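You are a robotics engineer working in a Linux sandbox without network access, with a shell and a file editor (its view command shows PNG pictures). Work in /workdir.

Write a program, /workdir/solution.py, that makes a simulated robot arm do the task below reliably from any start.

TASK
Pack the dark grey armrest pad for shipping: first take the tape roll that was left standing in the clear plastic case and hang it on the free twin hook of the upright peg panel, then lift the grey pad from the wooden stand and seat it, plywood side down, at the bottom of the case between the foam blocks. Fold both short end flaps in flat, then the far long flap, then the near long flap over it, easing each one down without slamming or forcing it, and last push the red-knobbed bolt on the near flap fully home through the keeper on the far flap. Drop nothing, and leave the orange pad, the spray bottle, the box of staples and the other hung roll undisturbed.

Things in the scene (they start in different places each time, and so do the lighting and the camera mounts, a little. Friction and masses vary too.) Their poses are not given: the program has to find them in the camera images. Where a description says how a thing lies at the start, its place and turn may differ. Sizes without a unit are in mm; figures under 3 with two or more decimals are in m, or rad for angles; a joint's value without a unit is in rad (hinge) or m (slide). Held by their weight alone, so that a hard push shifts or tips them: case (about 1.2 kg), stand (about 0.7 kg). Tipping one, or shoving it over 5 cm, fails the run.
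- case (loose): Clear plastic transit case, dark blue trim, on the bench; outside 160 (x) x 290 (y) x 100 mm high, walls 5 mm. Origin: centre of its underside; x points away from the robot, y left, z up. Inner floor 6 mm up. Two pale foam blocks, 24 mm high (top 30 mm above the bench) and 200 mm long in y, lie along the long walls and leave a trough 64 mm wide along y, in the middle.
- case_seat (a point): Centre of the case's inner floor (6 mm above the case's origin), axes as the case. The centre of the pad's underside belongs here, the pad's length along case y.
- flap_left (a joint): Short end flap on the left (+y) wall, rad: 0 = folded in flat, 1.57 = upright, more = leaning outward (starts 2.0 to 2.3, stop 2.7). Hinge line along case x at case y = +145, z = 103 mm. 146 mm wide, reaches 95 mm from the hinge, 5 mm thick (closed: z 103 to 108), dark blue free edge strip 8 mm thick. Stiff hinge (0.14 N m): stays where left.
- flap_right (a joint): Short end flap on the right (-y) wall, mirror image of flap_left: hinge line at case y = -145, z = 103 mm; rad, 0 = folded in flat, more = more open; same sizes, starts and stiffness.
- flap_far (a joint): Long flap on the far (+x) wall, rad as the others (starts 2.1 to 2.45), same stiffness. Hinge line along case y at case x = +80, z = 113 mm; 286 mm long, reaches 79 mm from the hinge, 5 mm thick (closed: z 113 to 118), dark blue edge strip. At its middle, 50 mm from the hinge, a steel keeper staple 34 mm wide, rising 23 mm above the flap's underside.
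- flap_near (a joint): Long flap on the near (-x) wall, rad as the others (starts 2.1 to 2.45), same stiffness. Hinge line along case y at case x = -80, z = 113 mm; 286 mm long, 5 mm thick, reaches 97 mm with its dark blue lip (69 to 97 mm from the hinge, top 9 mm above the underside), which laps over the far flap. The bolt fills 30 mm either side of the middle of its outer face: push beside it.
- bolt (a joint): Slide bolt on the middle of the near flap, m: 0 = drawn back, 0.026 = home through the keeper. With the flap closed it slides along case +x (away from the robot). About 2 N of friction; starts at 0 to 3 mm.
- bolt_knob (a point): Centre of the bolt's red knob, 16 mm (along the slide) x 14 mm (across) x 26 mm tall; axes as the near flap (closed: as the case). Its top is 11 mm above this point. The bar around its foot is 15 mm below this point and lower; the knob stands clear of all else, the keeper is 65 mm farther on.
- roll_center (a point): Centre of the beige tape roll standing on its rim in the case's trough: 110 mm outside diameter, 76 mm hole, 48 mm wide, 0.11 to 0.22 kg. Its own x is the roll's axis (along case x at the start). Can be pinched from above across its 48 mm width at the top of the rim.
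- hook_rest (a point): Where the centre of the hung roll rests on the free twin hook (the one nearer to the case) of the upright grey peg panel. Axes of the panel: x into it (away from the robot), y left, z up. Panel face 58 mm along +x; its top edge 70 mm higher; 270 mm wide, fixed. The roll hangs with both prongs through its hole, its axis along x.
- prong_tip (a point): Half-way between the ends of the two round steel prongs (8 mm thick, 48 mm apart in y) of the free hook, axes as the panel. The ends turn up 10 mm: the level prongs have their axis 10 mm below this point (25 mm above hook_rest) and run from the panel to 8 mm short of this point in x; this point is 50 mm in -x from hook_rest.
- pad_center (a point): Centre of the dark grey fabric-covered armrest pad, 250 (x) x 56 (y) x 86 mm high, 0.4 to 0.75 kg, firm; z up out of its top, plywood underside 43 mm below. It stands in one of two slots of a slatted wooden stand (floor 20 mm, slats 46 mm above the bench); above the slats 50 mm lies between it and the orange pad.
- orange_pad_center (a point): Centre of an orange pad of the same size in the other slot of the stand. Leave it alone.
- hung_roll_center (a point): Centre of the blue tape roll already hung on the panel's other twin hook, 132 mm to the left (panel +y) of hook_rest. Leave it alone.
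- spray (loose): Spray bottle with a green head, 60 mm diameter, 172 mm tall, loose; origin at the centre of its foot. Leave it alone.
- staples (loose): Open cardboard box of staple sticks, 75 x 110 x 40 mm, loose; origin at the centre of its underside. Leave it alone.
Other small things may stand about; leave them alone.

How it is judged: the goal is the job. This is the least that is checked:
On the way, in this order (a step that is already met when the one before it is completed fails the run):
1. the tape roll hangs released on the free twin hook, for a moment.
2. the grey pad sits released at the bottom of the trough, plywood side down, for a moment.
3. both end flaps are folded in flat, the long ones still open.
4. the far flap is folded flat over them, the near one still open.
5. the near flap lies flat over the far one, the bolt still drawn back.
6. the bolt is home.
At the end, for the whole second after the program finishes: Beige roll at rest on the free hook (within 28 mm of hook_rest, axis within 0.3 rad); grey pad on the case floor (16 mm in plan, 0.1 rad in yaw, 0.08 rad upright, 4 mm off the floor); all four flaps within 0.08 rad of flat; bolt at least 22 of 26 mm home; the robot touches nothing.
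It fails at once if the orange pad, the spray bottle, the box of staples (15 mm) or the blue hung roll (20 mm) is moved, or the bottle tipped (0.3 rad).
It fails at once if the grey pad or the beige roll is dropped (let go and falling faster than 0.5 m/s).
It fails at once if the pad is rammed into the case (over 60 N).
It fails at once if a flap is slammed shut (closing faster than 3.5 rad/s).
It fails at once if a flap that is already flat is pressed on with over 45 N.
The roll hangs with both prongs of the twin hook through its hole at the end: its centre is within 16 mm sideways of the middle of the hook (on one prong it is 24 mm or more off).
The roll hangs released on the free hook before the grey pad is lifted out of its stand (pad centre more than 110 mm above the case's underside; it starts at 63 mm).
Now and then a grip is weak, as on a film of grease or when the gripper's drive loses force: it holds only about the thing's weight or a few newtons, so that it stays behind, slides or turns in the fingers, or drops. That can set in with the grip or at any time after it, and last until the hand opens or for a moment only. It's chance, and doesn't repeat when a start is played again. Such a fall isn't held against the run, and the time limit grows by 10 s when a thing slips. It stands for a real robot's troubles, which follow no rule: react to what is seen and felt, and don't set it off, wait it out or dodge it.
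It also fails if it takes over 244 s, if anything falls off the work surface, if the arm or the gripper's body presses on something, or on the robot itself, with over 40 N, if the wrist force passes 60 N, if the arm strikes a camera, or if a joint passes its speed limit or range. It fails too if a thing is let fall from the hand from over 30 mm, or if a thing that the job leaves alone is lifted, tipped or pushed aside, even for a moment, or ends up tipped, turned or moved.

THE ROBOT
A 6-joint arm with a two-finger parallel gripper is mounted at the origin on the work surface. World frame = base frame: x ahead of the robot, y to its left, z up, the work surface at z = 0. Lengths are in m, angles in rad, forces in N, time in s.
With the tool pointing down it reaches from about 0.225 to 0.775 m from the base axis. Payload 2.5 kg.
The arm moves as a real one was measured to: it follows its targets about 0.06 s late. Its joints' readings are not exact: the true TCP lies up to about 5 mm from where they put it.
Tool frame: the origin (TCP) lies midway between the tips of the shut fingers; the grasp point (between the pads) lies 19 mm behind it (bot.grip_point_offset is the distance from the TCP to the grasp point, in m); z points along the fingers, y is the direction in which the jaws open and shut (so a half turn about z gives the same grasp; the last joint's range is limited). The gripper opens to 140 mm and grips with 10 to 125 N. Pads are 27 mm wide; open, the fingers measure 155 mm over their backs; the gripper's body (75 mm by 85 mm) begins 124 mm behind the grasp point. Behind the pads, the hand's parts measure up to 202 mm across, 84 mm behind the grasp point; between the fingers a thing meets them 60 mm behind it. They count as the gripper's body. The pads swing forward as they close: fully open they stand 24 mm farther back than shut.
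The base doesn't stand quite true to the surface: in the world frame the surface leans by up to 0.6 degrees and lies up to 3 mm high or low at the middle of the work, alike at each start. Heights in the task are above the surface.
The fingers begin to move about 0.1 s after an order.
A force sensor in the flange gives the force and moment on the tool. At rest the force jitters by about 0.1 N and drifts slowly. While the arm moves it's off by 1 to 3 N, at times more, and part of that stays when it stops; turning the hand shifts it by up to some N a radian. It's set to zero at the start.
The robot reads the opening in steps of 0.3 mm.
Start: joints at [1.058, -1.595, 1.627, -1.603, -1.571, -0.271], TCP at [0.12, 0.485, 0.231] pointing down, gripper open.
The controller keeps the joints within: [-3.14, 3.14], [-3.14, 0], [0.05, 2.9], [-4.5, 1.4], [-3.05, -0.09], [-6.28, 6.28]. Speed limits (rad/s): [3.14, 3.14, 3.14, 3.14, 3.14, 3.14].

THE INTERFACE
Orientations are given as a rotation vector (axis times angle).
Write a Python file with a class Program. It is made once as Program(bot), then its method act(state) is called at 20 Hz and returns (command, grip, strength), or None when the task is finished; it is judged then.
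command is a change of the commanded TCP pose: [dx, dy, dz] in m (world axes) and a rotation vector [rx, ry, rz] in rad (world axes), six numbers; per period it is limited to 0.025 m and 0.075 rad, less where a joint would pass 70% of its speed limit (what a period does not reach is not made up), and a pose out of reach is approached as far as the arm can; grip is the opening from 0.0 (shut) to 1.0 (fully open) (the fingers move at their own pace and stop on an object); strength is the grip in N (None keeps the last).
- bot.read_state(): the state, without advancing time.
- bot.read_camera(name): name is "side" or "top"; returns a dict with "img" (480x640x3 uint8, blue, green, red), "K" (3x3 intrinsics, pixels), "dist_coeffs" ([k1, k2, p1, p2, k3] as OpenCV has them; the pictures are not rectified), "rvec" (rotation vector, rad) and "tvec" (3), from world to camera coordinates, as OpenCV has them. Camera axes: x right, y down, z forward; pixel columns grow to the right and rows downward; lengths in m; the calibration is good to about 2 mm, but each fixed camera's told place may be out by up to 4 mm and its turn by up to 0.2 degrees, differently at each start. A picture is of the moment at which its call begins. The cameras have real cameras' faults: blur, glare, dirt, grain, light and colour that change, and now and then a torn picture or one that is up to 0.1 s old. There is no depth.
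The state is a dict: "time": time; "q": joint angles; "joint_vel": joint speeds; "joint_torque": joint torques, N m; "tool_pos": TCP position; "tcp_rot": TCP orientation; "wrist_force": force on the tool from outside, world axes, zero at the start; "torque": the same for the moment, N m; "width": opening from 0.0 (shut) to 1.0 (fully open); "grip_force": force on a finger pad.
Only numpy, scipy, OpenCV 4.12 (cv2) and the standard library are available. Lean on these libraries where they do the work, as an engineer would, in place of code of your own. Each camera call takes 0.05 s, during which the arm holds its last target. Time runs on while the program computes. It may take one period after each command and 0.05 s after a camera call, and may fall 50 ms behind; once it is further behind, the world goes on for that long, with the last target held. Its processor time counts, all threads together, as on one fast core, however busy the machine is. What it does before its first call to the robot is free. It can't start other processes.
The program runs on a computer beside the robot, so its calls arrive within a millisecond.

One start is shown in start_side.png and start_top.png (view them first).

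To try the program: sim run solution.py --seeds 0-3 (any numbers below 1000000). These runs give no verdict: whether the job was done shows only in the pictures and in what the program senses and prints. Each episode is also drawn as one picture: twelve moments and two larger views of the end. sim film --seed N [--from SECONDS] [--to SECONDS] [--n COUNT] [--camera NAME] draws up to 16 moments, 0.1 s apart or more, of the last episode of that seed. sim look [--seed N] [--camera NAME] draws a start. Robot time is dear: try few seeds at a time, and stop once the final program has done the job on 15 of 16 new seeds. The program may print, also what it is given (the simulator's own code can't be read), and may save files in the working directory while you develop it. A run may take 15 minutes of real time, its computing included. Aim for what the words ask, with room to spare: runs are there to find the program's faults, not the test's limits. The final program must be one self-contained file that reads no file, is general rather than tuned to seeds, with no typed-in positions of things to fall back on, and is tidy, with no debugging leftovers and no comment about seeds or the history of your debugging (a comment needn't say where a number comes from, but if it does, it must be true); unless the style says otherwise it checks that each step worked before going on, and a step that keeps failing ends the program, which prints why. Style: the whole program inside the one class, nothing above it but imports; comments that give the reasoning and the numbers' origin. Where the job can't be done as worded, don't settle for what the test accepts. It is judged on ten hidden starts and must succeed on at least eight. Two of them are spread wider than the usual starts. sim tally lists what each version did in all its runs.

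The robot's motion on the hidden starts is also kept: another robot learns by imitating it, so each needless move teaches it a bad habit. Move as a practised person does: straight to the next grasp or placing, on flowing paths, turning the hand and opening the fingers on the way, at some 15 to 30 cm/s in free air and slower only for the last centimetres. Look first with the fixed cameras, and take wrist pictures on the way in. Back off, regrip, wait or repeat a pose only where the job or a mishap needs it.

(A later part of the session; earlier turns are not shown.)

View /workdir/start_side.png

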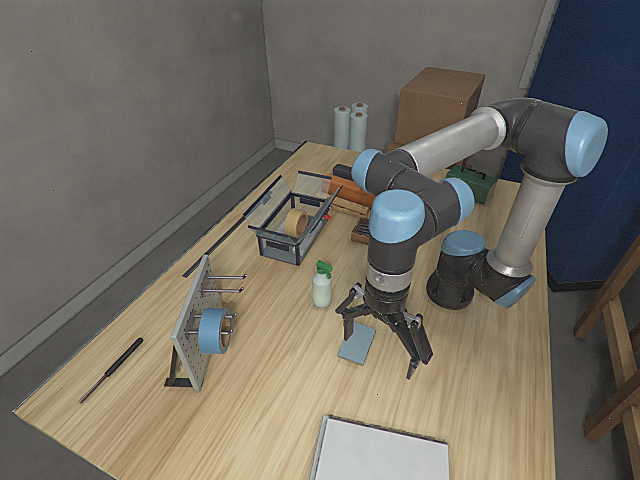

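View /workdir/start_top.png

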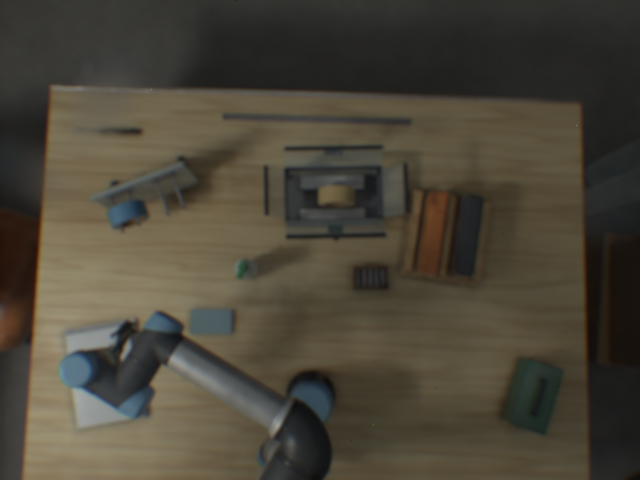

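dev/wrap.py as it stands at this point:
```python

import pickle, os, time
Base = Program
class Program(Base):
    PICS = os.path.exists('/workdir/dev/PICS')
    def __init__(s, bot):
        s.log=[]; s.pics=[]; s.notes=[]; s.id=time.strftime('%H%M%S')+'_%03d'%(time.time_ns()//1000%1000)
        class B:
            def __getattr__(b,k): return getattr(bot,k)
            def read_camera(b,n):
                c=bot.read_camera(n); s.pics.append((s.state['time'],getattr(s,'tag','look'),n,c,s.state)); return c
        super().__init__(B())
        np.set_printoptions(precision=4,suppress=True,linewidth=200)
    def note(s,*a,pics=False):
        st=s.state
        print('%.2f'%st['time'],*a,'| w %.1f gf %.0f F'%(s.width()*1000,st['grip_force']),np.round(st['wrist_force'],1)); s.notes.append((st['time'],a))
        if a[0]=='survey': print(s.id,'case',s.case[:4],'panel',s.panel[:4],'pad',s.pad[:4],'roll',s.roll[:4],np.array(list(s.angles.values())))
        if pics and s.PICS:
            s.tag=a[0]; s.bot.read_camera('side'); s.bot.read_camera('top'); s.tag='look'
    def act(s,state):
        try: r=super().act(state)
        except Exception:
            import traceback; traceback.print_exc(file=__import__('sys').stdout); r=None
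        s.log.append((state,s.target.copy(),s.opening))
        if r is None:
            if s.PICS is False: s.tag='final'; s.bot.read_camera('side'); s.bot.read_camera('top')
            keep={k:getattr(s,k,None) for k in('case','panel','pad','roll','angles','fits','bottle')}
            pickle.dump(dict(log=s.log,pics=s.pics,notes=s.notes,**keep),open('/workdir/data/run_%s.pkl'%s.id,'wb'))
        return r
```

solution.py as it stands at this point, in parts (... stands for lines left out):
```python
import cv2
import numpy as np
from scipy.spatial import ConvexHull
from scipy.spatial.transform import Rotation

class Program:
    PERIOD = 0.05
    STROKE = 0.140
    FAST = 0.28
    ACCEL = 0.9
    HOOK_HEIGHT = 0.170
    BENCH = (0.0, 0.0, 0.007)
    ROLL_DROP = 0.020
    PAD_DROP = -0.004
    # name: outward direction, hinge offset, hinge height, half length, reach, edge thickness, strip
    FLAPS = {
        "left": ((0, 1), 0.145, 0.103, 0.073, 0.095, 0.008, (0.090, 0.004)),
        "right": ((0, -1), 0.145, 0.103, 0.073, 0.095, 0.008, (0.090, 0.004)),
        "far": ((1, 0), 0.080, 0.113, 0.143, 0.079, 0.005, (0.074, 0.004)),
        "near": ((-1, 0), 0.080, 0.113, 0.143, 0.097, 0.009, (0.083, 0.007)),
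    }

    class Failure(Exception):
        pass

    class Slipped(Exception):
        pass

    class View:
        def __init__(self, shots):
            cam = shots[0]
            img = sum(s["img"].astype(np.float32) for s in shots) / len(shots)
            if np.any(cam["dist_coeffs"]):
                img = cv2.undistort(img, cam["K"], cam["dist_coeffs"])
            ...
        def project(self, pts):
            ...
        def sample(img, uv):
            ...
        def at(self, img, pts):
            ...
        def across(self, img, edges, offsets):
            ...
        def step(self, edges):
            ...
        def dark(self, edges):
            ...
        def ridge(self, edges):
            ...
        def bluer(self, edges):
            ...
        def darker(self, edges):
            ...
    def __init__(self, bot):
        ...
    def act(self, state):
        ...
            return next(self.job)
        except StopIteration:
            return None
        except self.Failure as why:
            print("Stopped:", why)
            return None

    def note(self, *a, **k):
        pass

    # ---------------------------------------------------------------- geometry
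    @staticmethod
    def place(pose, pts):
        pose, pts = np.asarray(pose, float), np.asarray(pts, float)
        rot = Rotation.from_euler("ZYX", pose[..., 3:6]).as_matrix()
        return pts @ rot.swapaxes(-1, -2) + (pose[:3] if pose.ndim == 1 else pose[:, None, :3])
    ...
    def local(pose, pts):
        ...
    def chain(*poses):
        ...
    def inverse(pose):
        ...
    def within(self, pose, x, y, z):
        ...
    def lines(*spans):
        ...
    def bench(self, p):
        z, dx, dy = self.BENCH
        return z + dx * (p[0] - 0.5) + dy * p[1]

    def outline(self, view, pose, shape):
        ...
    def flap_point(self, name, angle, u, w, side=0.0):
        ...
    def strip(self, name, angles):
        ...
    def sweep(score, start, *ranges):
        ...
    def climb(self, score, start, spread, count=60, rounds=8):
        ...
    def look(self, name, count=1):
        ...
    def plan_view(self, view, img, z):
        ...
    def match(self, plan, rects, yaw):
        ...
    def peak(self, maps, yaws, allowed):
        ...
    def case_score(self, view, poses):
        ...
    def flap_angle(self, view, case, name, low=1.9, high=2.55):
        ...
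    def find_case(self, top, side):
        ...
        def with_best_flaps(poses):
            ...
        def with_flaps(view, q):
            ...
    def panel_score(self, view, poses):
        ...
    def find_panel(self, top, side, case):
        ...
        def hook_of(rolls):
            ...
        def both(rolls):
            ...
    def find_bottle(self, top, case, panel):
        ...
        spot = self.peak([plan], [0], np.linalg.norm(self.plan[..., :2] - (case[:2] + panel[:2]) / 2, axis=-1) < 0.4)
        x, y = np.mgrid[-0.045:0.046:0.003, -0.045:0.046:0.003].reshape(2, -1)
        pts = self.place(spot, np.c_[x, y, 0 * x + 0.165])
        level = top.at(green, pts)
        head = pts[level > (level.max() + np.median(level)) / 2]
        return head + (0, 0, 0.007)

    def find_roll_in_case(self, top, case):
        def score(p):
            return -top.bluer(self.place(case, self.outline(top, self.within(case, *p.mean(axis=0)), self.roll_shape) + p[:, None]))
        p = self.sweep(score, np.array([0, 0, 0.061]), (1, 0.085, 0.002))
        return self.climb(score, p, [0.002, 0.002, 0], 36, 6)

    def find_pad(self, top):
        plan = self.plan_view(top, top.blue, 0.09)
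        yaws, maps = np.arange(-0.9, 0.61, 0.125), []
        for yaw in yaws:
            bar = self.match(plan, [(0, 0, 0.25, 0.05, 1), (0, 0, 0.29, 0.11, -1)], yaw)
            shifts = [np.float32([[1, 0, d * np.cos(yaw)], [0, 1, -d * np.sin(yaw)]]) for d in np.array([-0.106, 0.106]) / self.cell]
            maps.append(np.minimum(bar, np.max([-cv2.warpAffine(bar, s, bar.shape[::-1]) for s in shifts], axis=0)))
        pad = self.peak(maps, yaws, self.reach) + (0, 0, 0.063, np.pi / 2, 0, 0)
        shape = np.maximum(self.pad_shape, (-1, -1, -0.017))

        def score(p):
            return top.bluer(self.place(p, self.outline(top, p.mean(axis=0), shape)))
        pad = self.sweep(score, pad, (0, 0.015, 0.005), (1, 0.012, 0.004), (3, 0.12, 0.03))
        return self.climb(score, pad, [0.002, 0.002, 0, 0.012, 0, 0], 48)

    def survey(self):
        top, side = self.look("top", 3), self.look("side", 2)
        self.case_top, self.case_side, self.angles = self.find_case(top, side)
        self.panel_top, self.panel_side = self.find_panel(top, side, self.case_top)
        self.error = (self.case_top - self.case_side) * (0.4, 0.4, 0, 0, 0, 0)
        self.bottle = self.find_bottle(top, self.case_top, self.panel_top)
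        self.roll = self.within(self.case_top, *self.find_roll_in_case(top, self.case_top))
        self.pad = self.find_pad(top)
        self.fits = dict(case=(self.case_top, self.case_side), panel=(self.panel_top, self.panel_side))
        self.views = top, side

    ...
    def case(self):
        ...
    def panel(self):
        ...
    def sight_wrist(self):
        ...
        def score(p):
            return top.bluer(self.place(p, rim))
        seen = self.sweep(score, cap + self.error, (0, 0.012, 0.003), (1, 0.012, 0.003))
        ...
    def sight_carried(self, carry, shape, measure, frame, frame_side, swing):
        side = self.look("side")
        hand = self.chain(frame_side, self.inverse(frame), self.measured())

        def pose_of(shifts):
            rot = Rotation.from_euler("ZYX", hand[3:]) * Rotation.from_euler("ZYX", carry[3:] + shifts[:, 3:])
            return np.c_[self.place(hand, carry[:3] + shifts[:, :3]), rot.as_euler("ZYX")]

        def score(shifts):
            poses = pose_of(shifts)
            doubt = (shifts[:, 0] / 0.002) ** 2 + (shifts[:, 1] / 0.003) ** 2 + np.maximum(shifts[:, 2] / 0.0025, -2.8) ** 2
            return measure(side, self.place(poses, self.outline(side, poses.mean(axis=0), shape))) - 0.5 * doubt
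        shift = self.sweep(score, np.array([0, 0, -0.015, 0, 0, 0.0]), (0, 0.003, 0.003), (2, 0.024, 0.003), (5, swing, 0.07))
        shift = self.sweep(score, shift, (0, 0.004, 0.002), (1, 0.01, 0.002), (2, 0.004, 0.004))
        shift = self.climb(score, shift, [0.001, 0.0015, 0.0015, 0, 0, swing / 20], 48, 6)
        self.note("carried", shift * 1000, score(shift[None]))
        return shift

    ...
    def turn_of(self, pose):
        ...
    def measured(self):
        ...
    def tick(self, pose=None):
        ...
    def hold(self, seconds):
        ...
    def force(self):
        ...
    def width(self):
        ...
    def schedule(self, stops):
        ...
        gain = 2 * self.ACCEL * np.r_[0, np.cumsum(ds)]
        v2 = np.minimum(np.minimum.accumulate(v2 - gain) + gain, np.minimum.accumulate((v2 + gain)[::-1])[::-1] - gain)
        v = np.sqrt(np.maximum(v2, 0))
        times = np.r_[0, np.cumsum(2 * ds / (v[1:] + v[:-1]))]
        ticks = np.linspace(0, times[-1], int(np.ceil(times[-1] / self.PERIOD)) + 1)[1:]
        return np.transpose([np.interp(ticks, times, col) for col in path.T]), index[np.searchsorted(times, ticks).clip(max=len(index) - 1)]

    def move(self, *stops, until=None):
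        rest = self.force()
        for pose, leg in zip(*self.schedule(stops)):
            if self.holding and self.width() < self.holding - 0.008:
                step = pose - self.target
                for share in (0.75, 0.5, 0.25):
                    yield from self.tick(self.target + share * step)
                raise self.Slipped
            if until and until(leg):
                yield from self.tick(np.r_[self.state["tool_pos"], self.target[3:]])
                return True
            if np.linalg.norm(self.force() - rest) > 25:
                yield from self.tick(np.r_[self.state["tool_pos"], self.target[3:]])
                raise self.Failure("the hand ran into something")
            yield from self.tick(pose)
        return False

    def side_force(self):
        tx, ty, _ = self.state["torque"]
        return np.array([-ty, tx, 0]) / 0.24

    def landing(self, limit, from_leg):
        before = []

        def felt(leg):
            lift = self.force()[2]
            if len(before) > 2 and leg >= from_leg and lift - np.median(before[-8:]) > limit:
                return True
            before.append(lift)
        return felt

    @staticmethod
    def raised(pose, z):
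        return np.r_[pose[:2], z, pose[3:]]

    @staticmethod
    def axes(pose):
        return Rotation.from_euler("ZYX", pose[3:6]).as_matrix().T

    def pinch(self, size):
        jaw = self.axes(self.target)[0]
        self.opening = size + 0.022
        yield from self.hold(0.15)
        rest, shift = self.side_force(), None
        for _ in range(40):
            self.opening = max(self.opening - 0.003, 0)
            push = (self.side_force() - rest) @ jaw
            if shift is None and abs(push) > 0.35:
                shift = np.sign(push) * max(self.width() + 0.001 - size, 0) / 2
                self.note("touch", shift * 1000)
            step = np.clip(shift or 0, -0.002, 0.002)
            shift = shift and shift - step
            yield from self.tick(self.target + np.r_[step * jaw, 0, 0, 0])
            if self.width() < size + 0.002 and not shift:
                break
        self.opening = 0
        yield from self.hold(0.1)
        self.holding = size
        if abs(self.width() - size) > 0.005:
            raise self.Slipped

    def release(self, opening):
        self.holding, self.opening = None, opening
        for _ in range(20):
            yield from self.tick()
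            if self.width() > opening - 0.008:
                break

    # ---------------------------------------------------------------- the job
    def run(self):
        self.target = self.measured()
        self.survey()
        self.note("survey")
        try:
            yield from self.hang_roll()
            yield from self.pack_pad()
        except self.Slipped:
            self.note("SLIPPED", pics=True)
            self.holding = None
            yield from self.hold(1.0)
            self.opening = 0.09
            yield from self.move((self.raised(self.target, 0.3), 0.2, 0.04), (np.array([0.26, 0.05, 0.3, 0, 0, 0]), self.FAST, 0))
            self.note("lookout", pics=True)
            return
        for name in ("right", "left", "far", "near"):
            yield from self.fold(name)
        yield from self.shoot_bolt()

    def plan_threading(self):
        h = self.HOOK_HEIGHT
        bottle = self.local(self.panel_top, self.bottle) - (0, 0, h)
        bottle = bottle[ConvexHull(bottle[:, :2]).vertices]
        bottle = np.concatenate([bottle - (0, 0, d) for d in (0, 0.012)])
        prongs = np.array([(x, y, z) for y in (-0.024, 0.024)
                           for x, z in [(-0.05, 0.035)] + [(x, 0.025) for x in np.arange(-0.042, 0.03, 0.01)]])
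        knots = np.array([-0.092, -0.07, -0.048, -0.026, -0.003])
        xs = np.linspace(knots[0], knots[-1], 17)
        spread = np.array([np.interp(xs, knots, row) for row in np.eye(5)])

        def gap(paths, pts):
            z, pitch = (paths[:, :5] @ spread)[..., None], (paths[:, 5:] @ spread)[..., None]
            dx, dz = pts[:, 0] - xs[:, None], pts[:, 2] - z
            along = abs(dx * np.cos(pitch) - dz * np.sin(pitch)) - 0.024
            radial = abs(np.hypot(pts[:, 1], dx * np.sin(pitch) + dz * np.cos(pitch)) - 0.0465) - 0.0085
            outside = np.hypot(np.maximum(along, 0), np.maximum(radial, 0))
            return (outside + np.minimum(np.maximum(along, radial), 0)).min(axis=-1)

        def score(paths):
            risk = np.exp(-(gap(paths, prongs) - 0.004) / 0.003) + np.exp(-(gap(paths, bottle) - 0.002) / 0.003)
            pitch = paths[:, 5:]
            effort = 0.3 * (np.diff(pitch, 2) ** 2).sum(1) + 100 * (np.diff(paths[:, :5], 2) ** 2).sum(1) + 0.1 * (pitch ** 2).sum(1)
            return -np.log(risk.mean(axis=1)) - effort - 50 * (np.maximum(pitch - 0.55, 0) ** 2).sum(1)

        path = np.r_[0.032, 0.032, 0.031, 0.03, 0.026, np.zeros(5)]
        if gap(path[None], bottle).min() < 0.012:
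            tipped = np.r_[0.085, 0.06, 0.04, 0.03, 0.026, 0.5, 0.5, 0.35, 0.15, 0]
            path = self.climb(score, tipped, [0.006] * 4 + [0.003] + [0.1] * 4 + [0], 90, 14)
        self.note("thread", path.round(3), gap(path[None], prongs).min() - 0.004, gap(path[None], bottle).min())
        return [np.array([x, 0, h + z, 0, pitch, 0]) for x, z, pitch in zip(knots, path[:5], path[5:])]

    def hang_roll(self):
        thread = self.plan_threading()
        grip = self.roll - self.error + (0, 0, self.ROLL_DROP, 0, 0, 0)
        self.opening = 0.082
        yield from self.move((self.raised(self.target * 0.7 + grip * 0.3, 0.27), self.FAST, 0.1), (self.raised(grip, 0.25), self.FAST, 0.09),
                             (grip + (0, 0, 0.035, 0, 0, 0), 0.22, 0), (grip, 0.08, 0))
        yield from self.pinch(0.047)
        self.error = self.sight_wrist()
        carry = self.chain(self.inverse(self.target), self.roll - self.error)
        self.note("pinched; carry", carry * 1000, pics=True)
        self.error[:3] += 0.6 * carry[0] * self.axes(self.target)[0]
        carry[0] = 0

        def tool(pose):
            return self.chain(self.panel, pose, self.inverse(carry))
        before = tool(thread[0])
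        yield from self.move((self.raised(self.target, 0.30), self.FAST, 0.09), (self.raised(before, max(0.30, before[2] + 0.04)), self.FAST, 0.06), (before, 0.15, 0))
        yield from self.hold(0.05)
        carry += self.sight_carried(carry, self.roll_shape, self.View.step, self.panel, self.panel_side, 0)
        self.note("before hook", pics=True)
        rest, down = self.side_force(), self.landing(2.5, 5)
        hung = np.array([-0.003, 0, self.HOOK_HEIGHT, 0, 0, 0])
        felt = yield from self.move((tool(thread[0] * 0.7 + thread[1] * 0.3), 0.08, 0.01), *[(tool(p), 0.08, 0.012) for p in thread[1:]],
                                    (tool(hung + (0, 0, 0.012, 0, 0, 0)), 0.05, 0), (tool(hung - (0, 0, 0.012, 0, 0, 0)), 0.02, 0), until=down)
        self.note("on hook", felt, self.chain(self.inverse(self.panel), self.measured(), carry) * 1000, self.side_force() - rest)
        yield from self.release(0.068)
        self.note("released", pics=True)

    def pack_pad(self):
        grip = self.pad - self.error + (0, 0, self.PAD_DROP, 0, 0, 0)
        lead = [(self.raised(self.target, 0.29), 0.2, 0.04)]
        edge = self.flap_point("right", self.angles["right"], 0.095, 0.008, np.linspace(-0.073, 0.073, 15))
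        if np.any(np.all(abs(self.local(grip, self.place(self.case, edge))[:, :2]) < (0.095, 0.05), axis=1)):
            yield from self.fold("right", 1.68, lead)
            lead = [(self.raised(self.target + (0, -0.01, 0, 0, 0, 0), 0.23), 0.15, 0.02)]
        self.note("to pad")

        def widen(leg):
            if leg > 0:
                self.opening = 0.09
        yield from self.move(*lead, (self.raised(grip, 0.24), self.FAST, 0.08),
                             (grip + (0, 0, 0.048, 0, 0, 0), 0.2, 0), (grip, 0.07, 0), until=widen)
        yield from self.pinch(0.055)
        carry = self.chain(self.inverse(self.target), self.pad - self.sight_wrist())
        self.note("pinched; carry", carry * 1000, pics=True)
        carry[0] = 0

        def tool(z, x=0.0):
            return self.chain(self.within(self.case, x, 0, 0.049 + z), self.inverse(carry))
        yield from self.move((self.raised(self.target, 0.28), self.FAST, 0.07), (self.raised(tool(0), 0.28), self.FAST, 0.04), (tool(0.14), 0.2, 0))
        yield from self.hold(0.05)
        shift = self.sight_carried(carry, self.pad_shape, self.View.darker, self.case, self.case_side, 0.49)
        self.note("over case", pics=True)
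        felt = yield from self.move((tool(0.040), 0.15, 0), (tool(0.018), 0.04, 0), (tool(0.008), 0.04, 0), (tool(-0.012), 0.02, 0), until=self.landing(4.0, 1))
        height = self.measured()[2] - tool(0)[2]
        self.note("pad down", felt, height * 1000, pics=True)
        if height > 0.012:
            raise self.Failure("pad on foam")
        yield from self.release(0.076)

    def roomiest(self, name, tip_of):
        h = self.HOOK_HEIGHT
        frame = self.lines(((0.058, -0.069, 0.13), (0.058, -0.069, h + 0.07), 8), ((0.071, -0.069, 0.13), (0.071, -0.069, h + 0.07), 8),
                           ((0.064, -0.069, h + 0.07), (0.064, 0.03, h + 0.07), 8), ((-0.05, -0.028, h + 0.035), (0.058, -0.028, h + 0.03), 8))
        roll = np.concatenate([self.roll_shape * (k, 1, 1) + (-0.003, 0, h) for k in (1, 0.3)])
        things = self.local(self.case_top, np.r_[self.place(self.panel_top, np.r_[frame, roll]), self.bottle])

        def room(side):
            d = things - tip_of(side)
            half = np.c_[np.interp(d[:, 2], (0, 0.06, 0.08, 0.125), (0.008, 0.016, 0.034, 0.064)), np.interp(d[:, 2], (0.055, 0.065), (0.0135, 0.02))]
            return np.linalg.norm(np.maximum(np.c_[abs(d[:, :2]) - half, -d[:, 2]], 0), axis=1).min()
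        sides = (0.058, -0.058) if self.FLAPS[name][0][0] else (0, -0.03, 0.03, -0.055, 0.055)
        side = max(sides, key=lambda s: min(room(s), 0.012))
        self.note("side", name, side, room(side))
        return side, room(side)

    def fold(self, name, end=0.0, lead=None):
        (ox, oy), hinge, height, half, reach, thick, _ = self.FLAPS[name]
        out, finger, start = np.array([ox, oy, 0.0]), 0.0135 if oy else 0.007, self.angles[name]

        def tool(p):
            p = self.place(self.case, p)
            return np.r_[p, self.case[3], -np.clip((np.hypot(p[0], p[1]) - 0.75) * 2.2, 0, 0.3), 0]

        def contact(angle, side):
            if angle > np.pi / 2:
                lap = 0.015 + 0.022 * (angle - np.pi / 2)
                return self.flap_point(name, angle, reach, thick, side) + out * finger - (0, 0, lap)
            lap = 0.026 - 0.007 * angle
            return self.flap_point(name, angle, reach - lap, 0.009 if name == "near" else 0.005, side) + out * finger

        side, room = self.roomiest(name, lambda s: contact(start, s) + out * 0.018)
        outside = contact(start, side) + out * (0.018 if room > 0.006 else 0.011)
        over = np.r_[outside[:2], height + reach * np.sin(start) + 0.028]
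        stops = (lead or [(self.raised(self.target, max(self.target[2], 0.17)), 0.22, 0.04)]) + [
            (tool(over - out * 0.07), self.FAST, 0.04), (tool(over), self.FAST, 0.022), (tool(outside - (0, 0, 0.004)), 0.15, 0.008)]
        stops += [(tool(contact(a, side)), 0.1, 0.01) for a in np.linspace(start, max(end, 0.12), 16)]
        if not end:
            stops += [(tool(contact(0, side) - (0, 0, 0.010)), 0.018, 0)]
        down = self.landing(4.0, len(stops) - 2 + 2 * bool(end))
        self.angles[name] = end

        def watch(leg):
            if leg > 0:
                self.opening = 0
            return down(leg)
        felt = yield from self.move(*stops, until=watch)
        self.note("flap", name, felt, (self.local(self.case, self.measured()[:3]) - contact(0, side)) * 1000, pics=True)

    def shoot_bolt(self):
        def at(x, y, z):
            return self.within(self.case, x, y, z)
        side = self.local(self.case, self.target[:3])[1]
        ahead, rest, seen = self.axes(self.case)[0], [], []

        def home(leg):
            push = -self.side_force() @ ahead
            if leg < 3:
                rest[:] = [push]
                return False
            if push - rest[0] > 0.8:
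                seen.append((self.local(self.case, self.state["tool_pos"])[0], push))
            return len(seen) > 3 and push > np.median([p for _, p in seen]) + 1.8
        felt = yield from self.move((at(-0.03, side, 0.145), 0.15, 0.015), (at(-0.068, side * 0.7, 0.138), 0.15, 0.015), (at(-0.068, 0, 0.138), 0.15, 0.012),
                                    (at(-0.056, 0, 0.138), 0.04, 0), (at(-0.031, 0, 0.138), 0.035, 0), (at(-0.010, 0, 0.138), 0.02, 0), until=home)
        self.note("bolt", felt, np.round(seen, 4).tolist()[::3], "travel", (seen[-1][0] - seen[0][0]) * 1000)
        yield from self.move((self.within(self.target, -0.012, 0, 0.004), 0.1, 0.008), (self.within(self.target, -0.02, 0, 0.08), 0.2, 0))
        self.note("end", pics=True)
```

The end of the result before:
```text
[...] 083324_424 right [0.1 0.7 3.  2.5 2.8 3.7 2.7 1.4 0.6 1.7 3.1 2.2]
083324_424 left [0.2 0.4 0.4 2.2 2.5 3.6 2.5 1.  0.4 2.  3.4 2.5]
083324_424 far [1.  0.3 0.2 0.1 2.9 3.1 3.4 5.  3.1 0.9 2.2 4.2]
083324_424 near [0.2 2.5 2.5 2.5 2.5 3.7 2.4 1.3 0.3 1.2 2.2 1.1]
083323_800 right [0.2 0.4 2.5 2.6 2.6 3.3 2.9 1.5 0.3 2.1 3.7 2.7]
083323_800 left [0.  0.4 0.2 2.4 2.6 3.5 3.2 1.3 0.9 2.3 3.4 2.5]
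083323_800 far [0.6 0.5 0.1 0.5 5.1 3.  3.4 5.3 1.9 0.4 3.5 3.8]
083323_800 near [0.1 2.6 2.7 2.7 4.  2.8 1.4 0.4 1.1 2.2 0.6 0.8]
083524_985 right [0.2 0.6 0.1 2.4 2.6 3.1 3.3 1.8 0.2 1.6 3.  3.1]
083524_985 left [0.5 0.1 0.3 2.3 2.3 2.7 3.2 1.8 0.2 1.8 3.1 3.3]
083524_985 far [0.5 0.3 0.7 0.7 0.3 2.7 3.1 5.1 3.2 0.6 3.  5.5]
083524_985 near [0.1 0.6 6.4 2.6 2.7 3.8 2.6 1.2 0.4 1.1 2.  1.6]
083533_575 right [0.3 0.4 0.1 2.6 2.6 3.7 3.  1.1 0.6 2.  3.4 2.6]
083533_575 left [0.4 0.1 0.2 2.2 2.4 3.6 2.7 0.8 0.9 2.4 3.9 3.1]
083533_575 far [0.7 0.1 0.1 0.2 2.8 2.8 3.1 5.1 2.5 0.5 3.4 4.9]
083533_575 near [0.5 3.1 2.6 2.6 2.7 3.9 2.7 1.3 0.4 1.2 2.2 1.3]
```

```bash
cd /workdir; python3 - <<'E'
import re
s=open('solution.py').read()
s=s.replace('''    def note(self, *a, **k):
        pass

''','')
s=s.replace("    class Slipped(Exception):\n        pass\n","    class Mishap(Exception):\n        pass\n")
s=s.replace("BENCH = (0.0, 0.0, 0.007)","BENCH = (0.001, 0.007)").replace("ROLL_DROP = 0.020","ROLL_DROP = 0.031")
s=s.replace('''        z, dx, dy = self.BENCH
        return z + dx * (p[0] - 0.5) + dy * p[1]''','''        return self.BENCH[0] + self.BENCH[1] * p[1]''')
a=s.index("    def find_roll_in_case"); b=s.index("    def find_pad")
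s=s[:a]+'''    def find_roll_in_case(self, top, case):
        def edges(p):
            return self.place(case, self.outline(top, self.within(case, *p.mean(axis=0)), self.roll_shape) + p[:, None])
        p = self.sweep(lambda p: -top.bluer(edges(p)), np.array([0, 0, 0.061]), (1, 0.086, 0.002))
        p = self.climb(lambda p: top.step(edges(p)) - top.bluer(edges(p)), p, [0.002, 0.002, 0], 36, 6)
        return self.within(case, *p)

'''+s[b:]
s=s.replace("self.roll = self.within(self.case_top, *self.find_roll_in_case(top, self.case_top))","self.roll = self.find_roll_in_case(top, self.case_top)")
s=s.replace("(self.case_top - self.case_side) * (0.4, 0.4, 0, 0, 0, 0)","(self.case_top - self.case_side) * (0.45, 0.45, 0, 0, 0, 0) + (0, 0.006, 0, 0, 0, 0)")
s=s.replace('''        self.fits = dict(case=(self.case_top, self.case_side), panel=(self.panel_top, self.panel_side))
        self.views = top, side
''','''        self.first_top, self.first_side = top, side
''')
s=s.replace('''            return top.bluer(self.place(p, rim))
''','''            (out, inside), length = top.across(top.colour, self.place(p, rim), (1.0, -1.0))
            return (length * np.tanh((inside - out)[..., 1] / 0.3)).sum(-1)
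''')
s=re.sub(r"        self.note\(.*\n","",s)
s=s.replace("(0, 0.004, 0.002), (1, 0.01, 0.002), (2, 0.004, 0.004))","(0, 0.004, 0.002), (1, 0.012, 0.002), (2, 0.004, 0.004))")
pt=s[s.index("    def plan_threading"):s.index("    def hang_roll")]
rm=s[s.index("    def roomiest"):s.index("    def fold(")]
a=s.index("    def move(self")
s=s[:a]+'''    def move(self, *stops, until=None):
        for pose, leg in zip(*self.schedule(stops)):
            if self.holding and self.width() < self.holding - 0.009:
                step = pose - self.target
                for share in (0.75, 0.5, 0.25):
                    yield from self.tick(self.target + share * step)
                raise self.Mishap("it slipped out of the fingers")
            struck = np.linalg.norm(self.force()) > 35
            if (until and until(leg)) or struck:
                yield from self.tick(np.r_[self.state["tool_pos"], self.target[3:]])
                if struck and not until:
                    raise self.Failure("the hand ran into something")
                return True
            yield from self.tick(pose)
        return False

    def side_force(self):
        tx, ty, _ = self.state["torque"]
        return np.array([-ty, tx, 0]) / 0.24

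    def feel(self, up=np.inf, aside=np.inf, from_leg=0):
        recent = []

        def touched(leg):
            now = np.r_[self.side_force()[:2], self.force()[2], self.force()[:2], self.state["torque"][2]]
            if len(recent) > 2 and leg >= from_leg:
                self.felt = now - np.median(recent[-8:], axis=0)
                if self.felt[2] > up or np.hypot(*self.felt[:2]) > aside:
                    return True
            recent.append(now)
            return False
        return touched

    @staticmethod
    def raised(pose, z):
        return np.r_[pose[:2], z, pose[3:]]

    @staticmethod
    def axes(pose):
        return Rotation.from_euler("ZYX", pose[3:6]).as_matrix().T

    def pinch(self, size):
        jaw = self.axes(self.target)[0]
        rest, limit, goal = self.side_force(), 0.35, self.target[:3] @ jaw
        for _ in range(60):
            self.opening = max(self.opening - 0.0035, 0)
            push, gap = (self.side_force() - rest) @ jaw, self.width() - size
            if abs(push) > limit and gap > 0.002:
                goal, limit = self.state["tool_pos"] @ jaw + np.sign(push) * (gap + 0.001) / 2, 1.5
            step = np.clip(goal - self.target[:3] @ jaw, -0.002, 0.002)
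            if gap < 0.001 and abs(step) < 1e-6:
                break
            yield from self.tick(self.target + np.r_[step * jaw, 0, 0, 0])
        self.opening = 0
        yield from self.hold(0.1)
        if abs(self.width() - size) > 0.006:
            raise self.Mishap("the fingers did not close on it")
        self.holding = size

    def release(self, opening):
        self.holding, self.opening = None, opening
        for _ in range(20):
            yield from self.tick()
            if self.width() > opening - 0.008:
                break

    def opens(self, opening, watch=None):
        def step(leg):
            if leg > 0:
                self.opening = opening
            return watch and watch(leg)
        return step

    # ---------------------------------------------------------------- the job
    def run(self):
        self.target = self.measured()
        self.survey()
        yield from self.insist("hanging the roll", self.hang_roll, self.refind_roll)
        yield from self.insist("seating the pad", self.pack_pad, self.refind_pad)
        for name in ("right", "left", "far", "near"):
            yield from self.insist(f"folding the {name} flap", lambda: self.fold(name))
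        yield from self.insist("pushing the bolt home", self.shoot_bolt)
        print("Packed.")

    def insist(self, what, step, refind=None):
        for _ in range(4):
            try:
                return (yield from step())
            except self.Mishap as why:
                print(f"{what}: {why}")
            yield from self.stand_back()
            top, side = self.look("top", 3), self.look("side", 2)
            self.refind_case(top, side)
            if refind and refind(top, side):
                return
        raise self.Failure(f"{what} keeps failing")

    def stand_back(self):
        yield from self.release(max(self.width(), 0.07))
        lookout = np.array([0.26, 0.05, 0.30, 0, 0, 0])
        yield from self.move((self.within(self.target, 0, 0, max(0.28 - self.target[2], 0.03)), 0.2, 0.04), (lookout, self.FAST, 0))
        yield from self.hold(0.1)

    def refind_case(self, top, side):
        def score(view):
            return lambda p: self.case_score(view, p)
        moved = self.sweep(score(top), self.case_top, (0, 0.02, 0.004), (1, 0.02, 0.004), (3, 0.09, 0.03))
        moved = self.climb(score(top), moved, [0.002, 0.002, 0, 0.01, 0, 0]) - self.case_top
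        if np.linalg.norm(moved * (1, 1, 0, 0.1, 0, 0)) > 0.003:
            self.case_top, self.case_side = self.case_top + moved, self.case_side + moved
        for name, angle in self.angles.items():
            if angle:
                self.angles[name] = self.flap_angle(top, self.case_top, name, 1.65, 2.72)

    def refind_roll(self, top, side):
        raise self.Failure("todo")

    def refind_pad(self, top, side):
        raise self.Failure("todo")

    def roll_hangs(self, side):
        rest = self.within(self.panel_side, 0, 0, self.HOOK_HEIGHT)
        edges = self.outline(side, rest, self.roll_shape)
        x, y = np.mgrid[-0.024:0.025:0.002, -0.008:0.009:0.002].reshape(2, -1)
        edges = self.place(rest, edges + np.c_[x, y, 0 * x][:, None])
        return (side.step(edges) - self.first_side.step(edges)).max() > 22

'''+pt+'''    def hang_roll(self):
        thread = self.plan_threading()
        grip = self.roll - self.error + (0, 0, self.ROLL_DROP, 0, 0, 0)
        self.opening = 0.078
        yield from self.reach_down(grip, [(self.raised(self.target * 0.7 + grip * 0.3, 0.27), self.FAST, 0.1)], 0.078, 0.03)
        yield from self.pinch(0.048)
        self.error = self.sight_wrist()
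        carry = self.chain(self.inverse(self.target), self.roll - self.error)
        self.error[:3] += 0.6 * carry[0] * self.axes(self.target)[0]
        carry[0] = 0
        hung, aside = np.array([-0.003, 0, self.HOOK_HEIGHT, 0, 0, 0]), np.zeros(6)

        def tool(pose):
            return self.chain(self.panel, pose + aside, self.inverse(carry))
        before = tool(thread[0])
        yield from self.move((self.raised(self.target, 0.31), self.FAST, 0.09),
                             (self.raised(before, max(0.31, before[2] + 0.04)), self.FAST, 0.06), (before, 0.15, 0))
        for _ in range(4):
            yield from self.hold(0.05)
            carry += self.sight_carried(carry, self.roll_shape, self.View.step, self.panel, self.panel_side, 0)
            stops = [(tool(thread[0] * 0.7 + thread[1] * 0.3), 0.08, 0.01)] + [(tool(p), 0.08, 0.012) for p in thread[1:]]
            stops += [(tool(hung + (0, 0, 0.007, 0, 0, 0)), 0.05, 0), (tool(hung - (0, 0, 0.008, 0, 0, 0)), 0.02, 0)]
            snag, landing = self.feel(aside=4.0), self.feel(up=2.5, from_leg=len(thread))
            touched = yield from self.move(*stops, until=lambda leg: snag(leg) or landing(leg))
            roll = self.chain(self.inverse(self.panel), self.measured(), carry)
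            arrived = roll[0] > hung[0] - 0.004
            if arrived and (touched and abs(roll[2] - hung[2]) < 0.008 or self.roll_hangs(self.look("side"))):
                yield from self.release(0.068)
                return
            print("hanging the roll: it met the hook in the wrong place")
            if touched:
                aside[1] += 0.003 * np.sign(self.felt[:3] @ self.axes(self.panel)[1] + self.felt[5] / 0.03)
            yield from self.move(*[(tool(p), 0.08, 0.012) for p in thread[::-1] if p[0] < roll[0] + 0.003 or p is thread[0]])
        raise self.Failure("the roll will not go on the hook")

    def reach_down(self, grip, lead, opening, depth):
        stops = lead + [(self.raised(grip, 0.245), self.FAST, 0.085), (self.within(grip, 0, 0, depth), 0.22, 0), (grip, 0.07, 0)]
        if (yield from self.move(*stops, until=self.opens(opening, self.feel(up=8.0, from_leg=len(lead) + 1)))):
            raise self.Mishap("a finger came down on something")

    def pack_pad(self):
        grip = self.pad - self.error + (0, 0, self.PAD_DROP, 0, 0, 0)
        lead = [(self.raised(self.target, 0.29), 0.2, 0.04)]
        edge = self.flap_point("right", self.angles["right"], 0.095, 0.008, np.linspace(-0.073, 0.073, 15))
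        if np.any(np.all(abs(self.local(grip, self.place(self.case, edge))[:, :2]) < (0.09, 0.05), axis=1)):
            yield from self.fold("right", 1.68, lead)
            lead = [(self.raised(self.target + (0, -0.01, 0, 0, 0, 0), 0.23), 0.15, 0.02)]
        yield from self.reach_down(grip, lead, 0.086, 0.048)
        yield from self.pinch(0.056)
        carry = self.chain(self.inverse(self.target), self.pad - self.sight_wrist())
        carry[0] = 0

        def tool(z, x=0.0):
            return self.chain(self.within(self.case, x, 0, 0.049 + z), self.inverse(carry))
        yield from self.move((self.raised(self.target, 0.28), self.FAST, 0.07), (self.raised(tool(0), 0.28), self.FAST, 0.04), (tool(0.14), 0.2, 0))
        yield from self.hold(0.05)
        slip = self.sight_carried(carry, self.pad_shape, self.View.darker, self.case, self.case_side, 0.49)
        if slip[2] < -0.006 or abs(slip[5]) > 0.08:
            print("seating the pad: it has moved in the fingers")
            carry[1:] += slip[1:]
        stops, offsets, x = [(tool(0.115), 0.15, 0.02), (tool(0.031), 0.15, 0)], None, 0.0
        for _ in range(7):
            touched = yield from self.move(*stops, (tool(0.019, x), 0.03, 0), (tool(0.006, x), 0.06, 0), (tool(-0.012, x), 0.018, 0), until=self.feel(up=4.0))
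            height = self.measured()[2] - tool(0)[2]
            if touched and height < 0.011:
                break
            if not touched or height > 0.045:
                raise self.Failure("the pad does not meet the case where it should")
            print("seating the pad: it stands on the foam")
            if offsets is None:
                across = self.axes(self.case)[0][:2]
                way = np.sign((0.29 * self.felt[3:5] - 0.24 * self.felt[:2]) @ across)
                offsets = iter(way * np.array([0.004, -0.004, 0.008, -0.008, 0.012, -0.012, 0]))
            x = next(offsets)
            if (yield from self.move((self.within(self.target, 0, 0, 0.004), 0.03, 0), (tool(height + 0.004, x), 0.03, 0), until=self.feel(aside=4.0, from_leg=1))):
                yield from self.move((tool(height + 0.004), 0.03, 0), (tool(height - 0.01), 0.018, 0), until=self.feel(up=4.0, from_leg=1))
                break
            stops = []
        else:
            raise self.Failure("the pad will not go between the foam blocks")
        yield from self.release(0.076)

'''+rm+'''    def fold(self, name, end=0.0, lead=None):
        (ox, oy), _, height, _, reach, thick, _ = self.FLAPS[name]
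        out, finger, start = np.array([ox, oy, 0.0]), 0.0135 if oy else 0.007, self.angles[name]

        def tool(p):
            p = self.place(self.case, p)
            return np.r_[p, self.case[3], -np.clip((np.hypot(p[0], p[1]) - 0.75) * 2.2, 0, 0.3), 0]

        def contact(angle, side):
            if angle > np.pi / 2:
                lap = 0.015 + 0.022 * (angle - np.pi / 2)
                return self.flap_point(name, angle, reach, thick, side) + out * finger - (0, 0, lap)
            lap = 0.026 - 0.007 * angle
            return self.flap_point(name, angle, reach - lap, 0.009 if name == "near" else 0.005, side) + out * finger

        side, room = self.roomiest(name, lambda s: contact(start, s) + out * 0.018)
        outside = contact(start, side) + out * (0.018 if room > 0.006 else 0.011)
        over = np.r_[outside[:2], height + reach * np.sin(start) + 0.028]
        stops = (lead or [(self.raised(self.target, max(self.target[2], 0.17)), 0.22, 0.04)]) + [
            (tool(over - out * 0.07), self.FAST, 0.04), (tool(over), self.FAST, 0.022), (tool(outside - (0, 0, 0.004)), 0.15, 0.008)]
        arc = len(stops)
        stops += [(tool(contact(a, side)), 0.1, 0.01) for a in np.linspace(start, max(end, 0.09), 16)]
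        if not end:
            stops += [(tool(contact(0, side) - (0, 0, 0.008)), 0.015, 0)]
        landing = self.feel(up=4.0, from_leg=arc + 15)

        def watch(leg):
            shove = np.linalg.norm(self.side_force())
            return landing(leg) or (arc - 2 <= leg and shove > (3 if leg < arc else 12))
        touched = yield from self.move(*stops, until=self.opens(0, watch))
        miss = self.local(self.case, self.measured()[:3]) - contact(end, side)
        if (touched if end else not touched or not -0.0065 < miss[2] < 0.005):
            raise self.Mishap("the finger did not find the flap where it should")
        self.angles[name] = end

    def shoot_bolt(self):
        def at(x, y, z):
            return self.within(self.case, x, y, z)
        ahead, rest, sliding = self.axes(self.case)[0], [], []

        def home(leg):
            push = -self.side_force() @ ahead
            if leg < 3:
                rest[:] = [push]
            elif push - rest[0] > 0.8:
                sliding.append((self.local(self.case, self.state["tool_pos"])[0], push))
            return len(sliding) > 3 and push > np.median([p for _, p in sliding]) + 1.8
        yield from self.move((at(-0.03, 0.058, 0.145), 0.15, 0.015), (at(-0.068, 0.04, 0.138), 0.15, 0.015), (at(-0.068, 0, 0.138), 0.15, 0.012),
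                             (at(-0.056, 0, 0.138), 0.04, 0), (at(-0.031, 0, 0.138), 0.035, 0), (at(-0.012, 0, 0.138), 0.02, 0), until=home)
        yield from self.move((self.within(self.target, -0.012, 0, 0.004), 0.1, 0.008), (self.within(self.target, -0.02, 0, 0.08), 0.2, 0))
        self.travel = sliding[-1][0] - sliding[0][0] if sliding else 0
        if self.travel < 0.019:
            raise self.Failure("bolt")
'''
s=s.replace('''        sides = (0.058, -0.058) if self.FLAPS[name][0][0] else (0, -0.03, 0.03, -0.055, 0.055)''','''        sides = (0.058, -0.058) if self.FLAPS[name][0][0] else (0, -0.03, 0.03, -0.055, 0.055)''')
open('solution.py','w').write(s)
E
cat > dev/wrap.py <<'E'

import pickle, os, time, json, inspect
Base = Program
class Program(Base):
    PICS = os.path.exists('/workdir/dev/PICS')
    INJ = json.load(open('/workdir/dev/inject.json')) if os.path.exists('/workdir/dev/inject.json') else None
    def __init__(s, bot):
        s.log=[]; s.pics=[]; s.notes=[]; s.id=time.strftime('%H%M%S')+'_%03d'%(time.time_ns()//1000%1000); s.tag='look'; s.held=None; s.inj=None; s.scenes=[]
        class B:
            def read_camera(b,n):
                c=bot.read_camera(n); s.pics.append((s.state['time'],s.tag,n,c,s.state)); return c
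        super().__init__(B())
        np.set_printoptions(precision=1,suppress=True,linewidth=200)
        if s.INJ:
            k=0
            while True:
                try: os.mkdir('/workdir/dev/claim/%d'%k); break
                except FileExistsError: k+=1
            s.inj=s.INJ[k%len(s.INJ)]; print('INJECT',s.inj)
    def note(s,*a):
        print('%.1f'%s.state['time'],*a); s.notes.append((s.state['time'],a))
    def scene(s):
        d={k:np.array(getattr(s,k)) for k in('case_top','case_side','panel_top','panel_side','pad','roll','bottle','error')}; d['angles']=dict(s.angles); s.scenes.append(d)
    def survey(s):
        super().survey(); s.scene(); f=lambda p:'(%.3f %.3f %.2f)'%(p[0],p[1],p[3])
        s.note(s.id,'case',f(s.case),'panel',f(s.panel),'pad',f(s.pad),'ang',['%.2f'%a for a in s.angles.values()]); s.tag='later'
    def sight_wrist(s):
        e=super().sight_wrist(); s.note('cap',s.error[:2]*1000,'->',e[:2]*1000); return e
    def sight_carried(s,c,*a):
        r=super().sight_carried(c,*a); s.note('carry',c[:3]*1000,'seen',r[[0,1,2,5]]*1000)
        if s.inj and s.inj.get('bias') and s.holding==s.inj['size'] and not s.inj.get('done'):
            s.inj['done']=1; s.error=s.error+np.r_[s.inj['bias'],0,0,0]
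        return r
    def plan_threading(s):
        r=super().plan_threading()
        if r[0][4]: s.note('tipped',np.array(r)[:,[2,4]].T*1000)
        return r
    def pinch(s,size):
        a=s.target.copy(); yield from super().pinch(size); s.note('pinch shift %.1f'%(s.local(a,s.target[:3])[0]*1000)); s.held=s.state['time']
    def release(s,o):
        if s.holding==.048: s.note('release roll',s.local(s.panel,s.measured()[:3])*1000,getattr(s,'felt',np.zeros(3))[:3])
        if s.holding==.056: s.note('release pad',s.local(s.case,s.measured()[:3])*1000,getattr(s,'felt',np.zeros(3))[:3])
        yield from super().release(o)
    def fold(s,name,*a):
        k=len(s.log)
        try: yield from super().fold(name,*a)
        finally: s.note('flap',name,s.local(s.case,s.measured()[:3])*1000,'shove %.1f'%max([np.hypot(*x[0]['torque'][:2])/.24 for x in s.log[k+8:-2]] or [0]))
    def shoot_bolt(s):
        k=len(s.log)
        try: yield from super().shoot_bolt()
        finally:
            P=[(s.local(s.case,x[0]['tool_pos'])[0]*1000,x[0]['torque'][1]/.24) for x in s.log[k+8:]];P=[p for p in P if p[1]>1.5] or [(0,0)]
            s.note('bolt from %.1f to %.1f'%(P[0][0],max(P)[0]),'force %.1f max %.1f'%(np.median([p[1] for p in P]),max(p[1] for p in P)))
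    def refind_case(s,top,side):
        s.scene(); a=s.case_top.copy(); super().refind_case(top,side); s.note('case moved',(s.case_top-a)[[0,1,3]]*1000,['%.2f'%a for a in s.angles.values()])
    def act(s,state):
        try: r=super().act(state)
        except Exception:
            import traceback; traceback.print_exc(file=__import__('sys').stdout); r=None
        j=s.inj
        if r and j and 'at' in j and s.holding==j['size'] and s.held and 't0' not in j and state['time']>s.held+j['at']: j['t0']=state['time']; s.note('inject at',state['tool_pos']*1000)
        if r and j and 't0' in j and state['time']<j['t0']+j.get('dur',.4)-.01: r=(r[0],(j['size']+j.get('gap',.002))/.14,r[2])
        s.log.append((state,s.target.copy(),s.opening))
        if r is None:
            s.tag='final'; s.bot.read_camera('side'); s.bot.read_camera('top'); s.scene()
            pickle.dump(dict(log=s.log,pics=s.pics,notes=s.notes,scenes=s.scenes),open('/workdir/data/run_%s.pkl'%s.id,'wb'))
        return r
E
cat > dev/go.sh <<'E'
#!/bin/bash
cd /workdir; rm -rf dev/claim; mkdir dev/claim; rm -f dev/inject.json; [ -n "$2" ] && echo "$2" > dev/inject.json
cat solution.py dev/wrap.py > trial.py; sim run trial.py --seeds $1 | grep -v '^  printed' | sed 's/(forces smoothed.*limit)//'
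E
rm dev/PICS; time dev/go.sh 24-31 '[{"size":0.048,"at":0.5},{"size":0.048,"at":0.9},{"size":0.048,"at":1.25},{"size":0.048,"at":1.6},{"size":0.048,"at":2.0},{"size":0.048,"at":2.5},{"size":0.048,"at":1.05},{"size":0.048,"at":2.8}]'
```

```text
seed 24: ran (10.06 s, 0.16 s of it while the program computed)
  peaks : {'wrist_N': 6.79, 'joint_speed': 0.26}
    INJECT {'size': 0.048, 'at': 0.5}
    0.0 084331_790 case (0.616 -0.037 -0.04) panel (0.494 0.395 0.36) pad (0.497 -0.364 1.52) ang ['2.26', '2.14', '2.32', '2.34']
    5.0 pinch shift 1.6
    5.0 cap [-3.9 10.2] -> [-4.6 10.7]
    5.5 inject at [615.5 -80.9 171.6]
    hanging the roll: it slipped out of the fingers
    6.3 release roll [ -60.7 -402.9  306.6] [-0.1 -0.1  1.3]
    8.4 case moved [0. 0. 0.] ['2.26', '2.14', '2.31', '2.34']
    Stopped: todo
seed 25: ran (10.12 s, 0.28 s of it while the program computed)
  peaks : {'wrist_N': 5.2, 'joint_speed': 0.26}
    INJECT {'size': 0.048, 'at': 0.9}
    0.0 084331_002 case (0.583 -0.047 0.02) panel (0.412 0.306 0.13) pad (0.478 -0.345 1.84) ang ['2.00', '2.07', '2.04', '2.11']
    5.0 pinch shift 1.6
    5.0 cap [-1.9  4.6] -> [-2.6  4.8]
    6.0 inject at [576.9 -80.6 277.7]
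    hanging the roll: it slipped out of the fingers
    6.7 release roll [  31.1 -241.9  307.1] [0.  0.1 1.8]
    8.5 case moved [0. 0. 0.] ['2.01', '2.07', '2.04', '2.11']
    Stopped: todo
seed 26: ran (10.52 s, 0.17 s of it while the program computed)
  peaks : {'wrist_N': 5.1, 'joint_speed': 0.25}
    INJECT {'size': 0.048, 'at': 1.25}
    0.0 084331_750 case (0.608 -0.100 0.05) panel (0.459 0.352 0.21) pad (0.564 -0.417 1.24) ang ['2.04', '2.12', '2.23', '2.18']
    5.0 pinch shift 1.6
    5.0 cap [-4.   3.6] -> [-4.7  4.6]
    6.3 inject at [564.1  -3.2 310. ]
    hanging the roll: it slipped out of the fingers
    7.0 release roll [ -33.  -180.2  306.7] [0.  0.  0.1]
    8.9 case moved [0. 0. 0.] ['2.23', '2.11', '2.25', '2.22']
    Stopped: todo
seed 27: ran (10.82 s, 0.22 s of it while the program computed)
  peaks : {'wrist_N': 6.15, 'joint_speed': 0.33}
    INJECT {'size': 0.048, 'at': 1.6}
    0.0 084331_424 case (0.577 0.086 -0.04) panel (0.537 0.395 -0.13) pad (0.424 -0.444 1.68) ang ['2.14', '2.04', '2.31', '2.07']
    4.4 pinch shift 1.6
    4.4 cap [3.4 0.4] -> [2.2 1.3]
    6.0 inject at [504.8 297.3 309.9]
    hanging the roll: it slipped out of the fingers
    6.7 release roll [-92.3   0.7 241.2] [ 0.1 -0.   0.5]
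    9.2 case moved [0. 0. 0.] ['2.14', '2.04', '2.31', '2.07']
    Stopped: todo
seed 28: ran (11.43 s, 0.13 s of it while the program computed)
  peaks : {'wrist_N': 5.13, 'joint_speed': 0.24}
    INJECT {'size': 0.048, 'at': 2.0}
    0.0 084426_004 case (0.634 -0.019 -0.10) panel (0.568 0.297 0.33) pad (0.518 -0.392 1.52) ang ['2.28', '2.00', '2.11', '2.09']
    4.7 pinch shift 1.6
    4.7 cap [-1.   5.1] -> [-3.5  8. ]
    6.7 inject at [486.7 260.7 286.3]
    7.1 carry [  0.   -2.7 -31. ] seen [ 3.4 -0.4  2.   0. ]
    hanging the roll: it slipped out of the fingers
    7.5 release roll [-71.6   3.  230.8] [ 0.2  0.  -1.2]
    9.8 case moved [0. 0. 0.] ['2.28', '1.99', '2.11', '2.08']
    Stopped: todo
seed 29: ran (12.15 s, 0.2 s of it while the program computed)
  peaks : {'wrist_N': 8.47, 'joint_speed': 0.26}
    INJECT {'size': 0.048, 'at': 2.5}
    0.0 084427_001 case (0.546 -0.025 -0.05) panel (0.592 0.344 0.29) pad (0.468 -0.454 1.30) ang ['2.13', '1.94', '2.39', '2.12']
    4.8 pinch shift 3.4
    4.8 cap [1.6 1.8] -> [-2.2  4.4]
    7.3 inject at [506.6 316.4 265.6]
    7.6 carry [  0.   -2.4 -31. ] seen [2.7 3.1 0.7 0. ]
    hanging the roll: it slipped out of the fingers
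    8.1 release roll [-67.8  -0.7 232. ] [ 0.3 -0.1 -0.7]
    10.5 case moved [0. 0. 0.] ['2.13', '1.93', '2.38', '2.13']
    Stopped: todo
seed 30: ran (10.27 s, 0.12 s of it while the program computed)
  peaks : {'wrist_N': 5.85, 'joint_speed': 0.27}
    INJECT {'size': 0.048, 'at': 1.05}
    0.0 084430_731 case (0.625 0.096 0.03) panel (0.507 0.469 0.30) pad (0.556 -0.335 1.67) ang ['2.03', '2.23', '2.11', '2.40']
    4.4 pinch shift 3.4
    4.4 cap [-3.8  5.2] -> [-3.   3.6]
    5.5 inject at [603.6 180.1 302.3]
    hanging the roll: it slipped out of the fingers
    6.3 release roll [ -54.8 -118.3  305.8] [ 0.1  0.  -0.3]
    8.6 case moved [0. 0. 0.] ['2.17', '2.23', '2.10', '2.40']
    Stopped: todo
seed 31: ran (12.37 s, 0.07 s of it while the program computed)
  peaks : {'wrist_N': 4.03, 'joint_speed': 0.25}
    INJECT {'size': 0.048, 'at': 2.8}
    0.0 084431_000 case (0.559 0.014 -0.01) panel (0.586 0.325 0.40) pad (0.554 -0.418 1.57) ang ['2.18', '2.14', '2.27', '2.18']
    4.6 pinch shift 0.0
    4.6 cap [4.3 5.7] -> [5.3 4.8]
    7.2 carry [  0.    0.8 -31. ] seen [-1.2  0.4 -0.3  0. ]
    7.5 inject at [508.4 291.7 236.5]
    hanging the roll: it slipped out of the fingers
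    8.2 release roll [-27.7  -1.2 231.2] [0.1 0.  1.4]
    10.7 case moved [0. 0. 0.] ['2.19', '2.14', '2.26', '2.17']
    Stopped: todo
seed 24 drawn, picture: /workdir/pics/film_42_24.png
seed 25 drawn, picture: /workdir/pics/film_42_25.png
seed 26 drawn, picture: /workdir/pics/film_42_26.png
seed 27 drawn, picture: /workdir/pics/film_42_27.png
seed 28 drawn, picture: /workdir/pics/film_42_28.png
seed 29 drawn, picture: /workdir/pics/film_42_29.png
seed 30 drawn, picture: /workdir/pics/film_42_30.png
seed 31 drawn, picture: /workdir/pics/film_42_31.png
8 run

real	2m13.917s
user	0m0.102s
sys	0m0.047s
```

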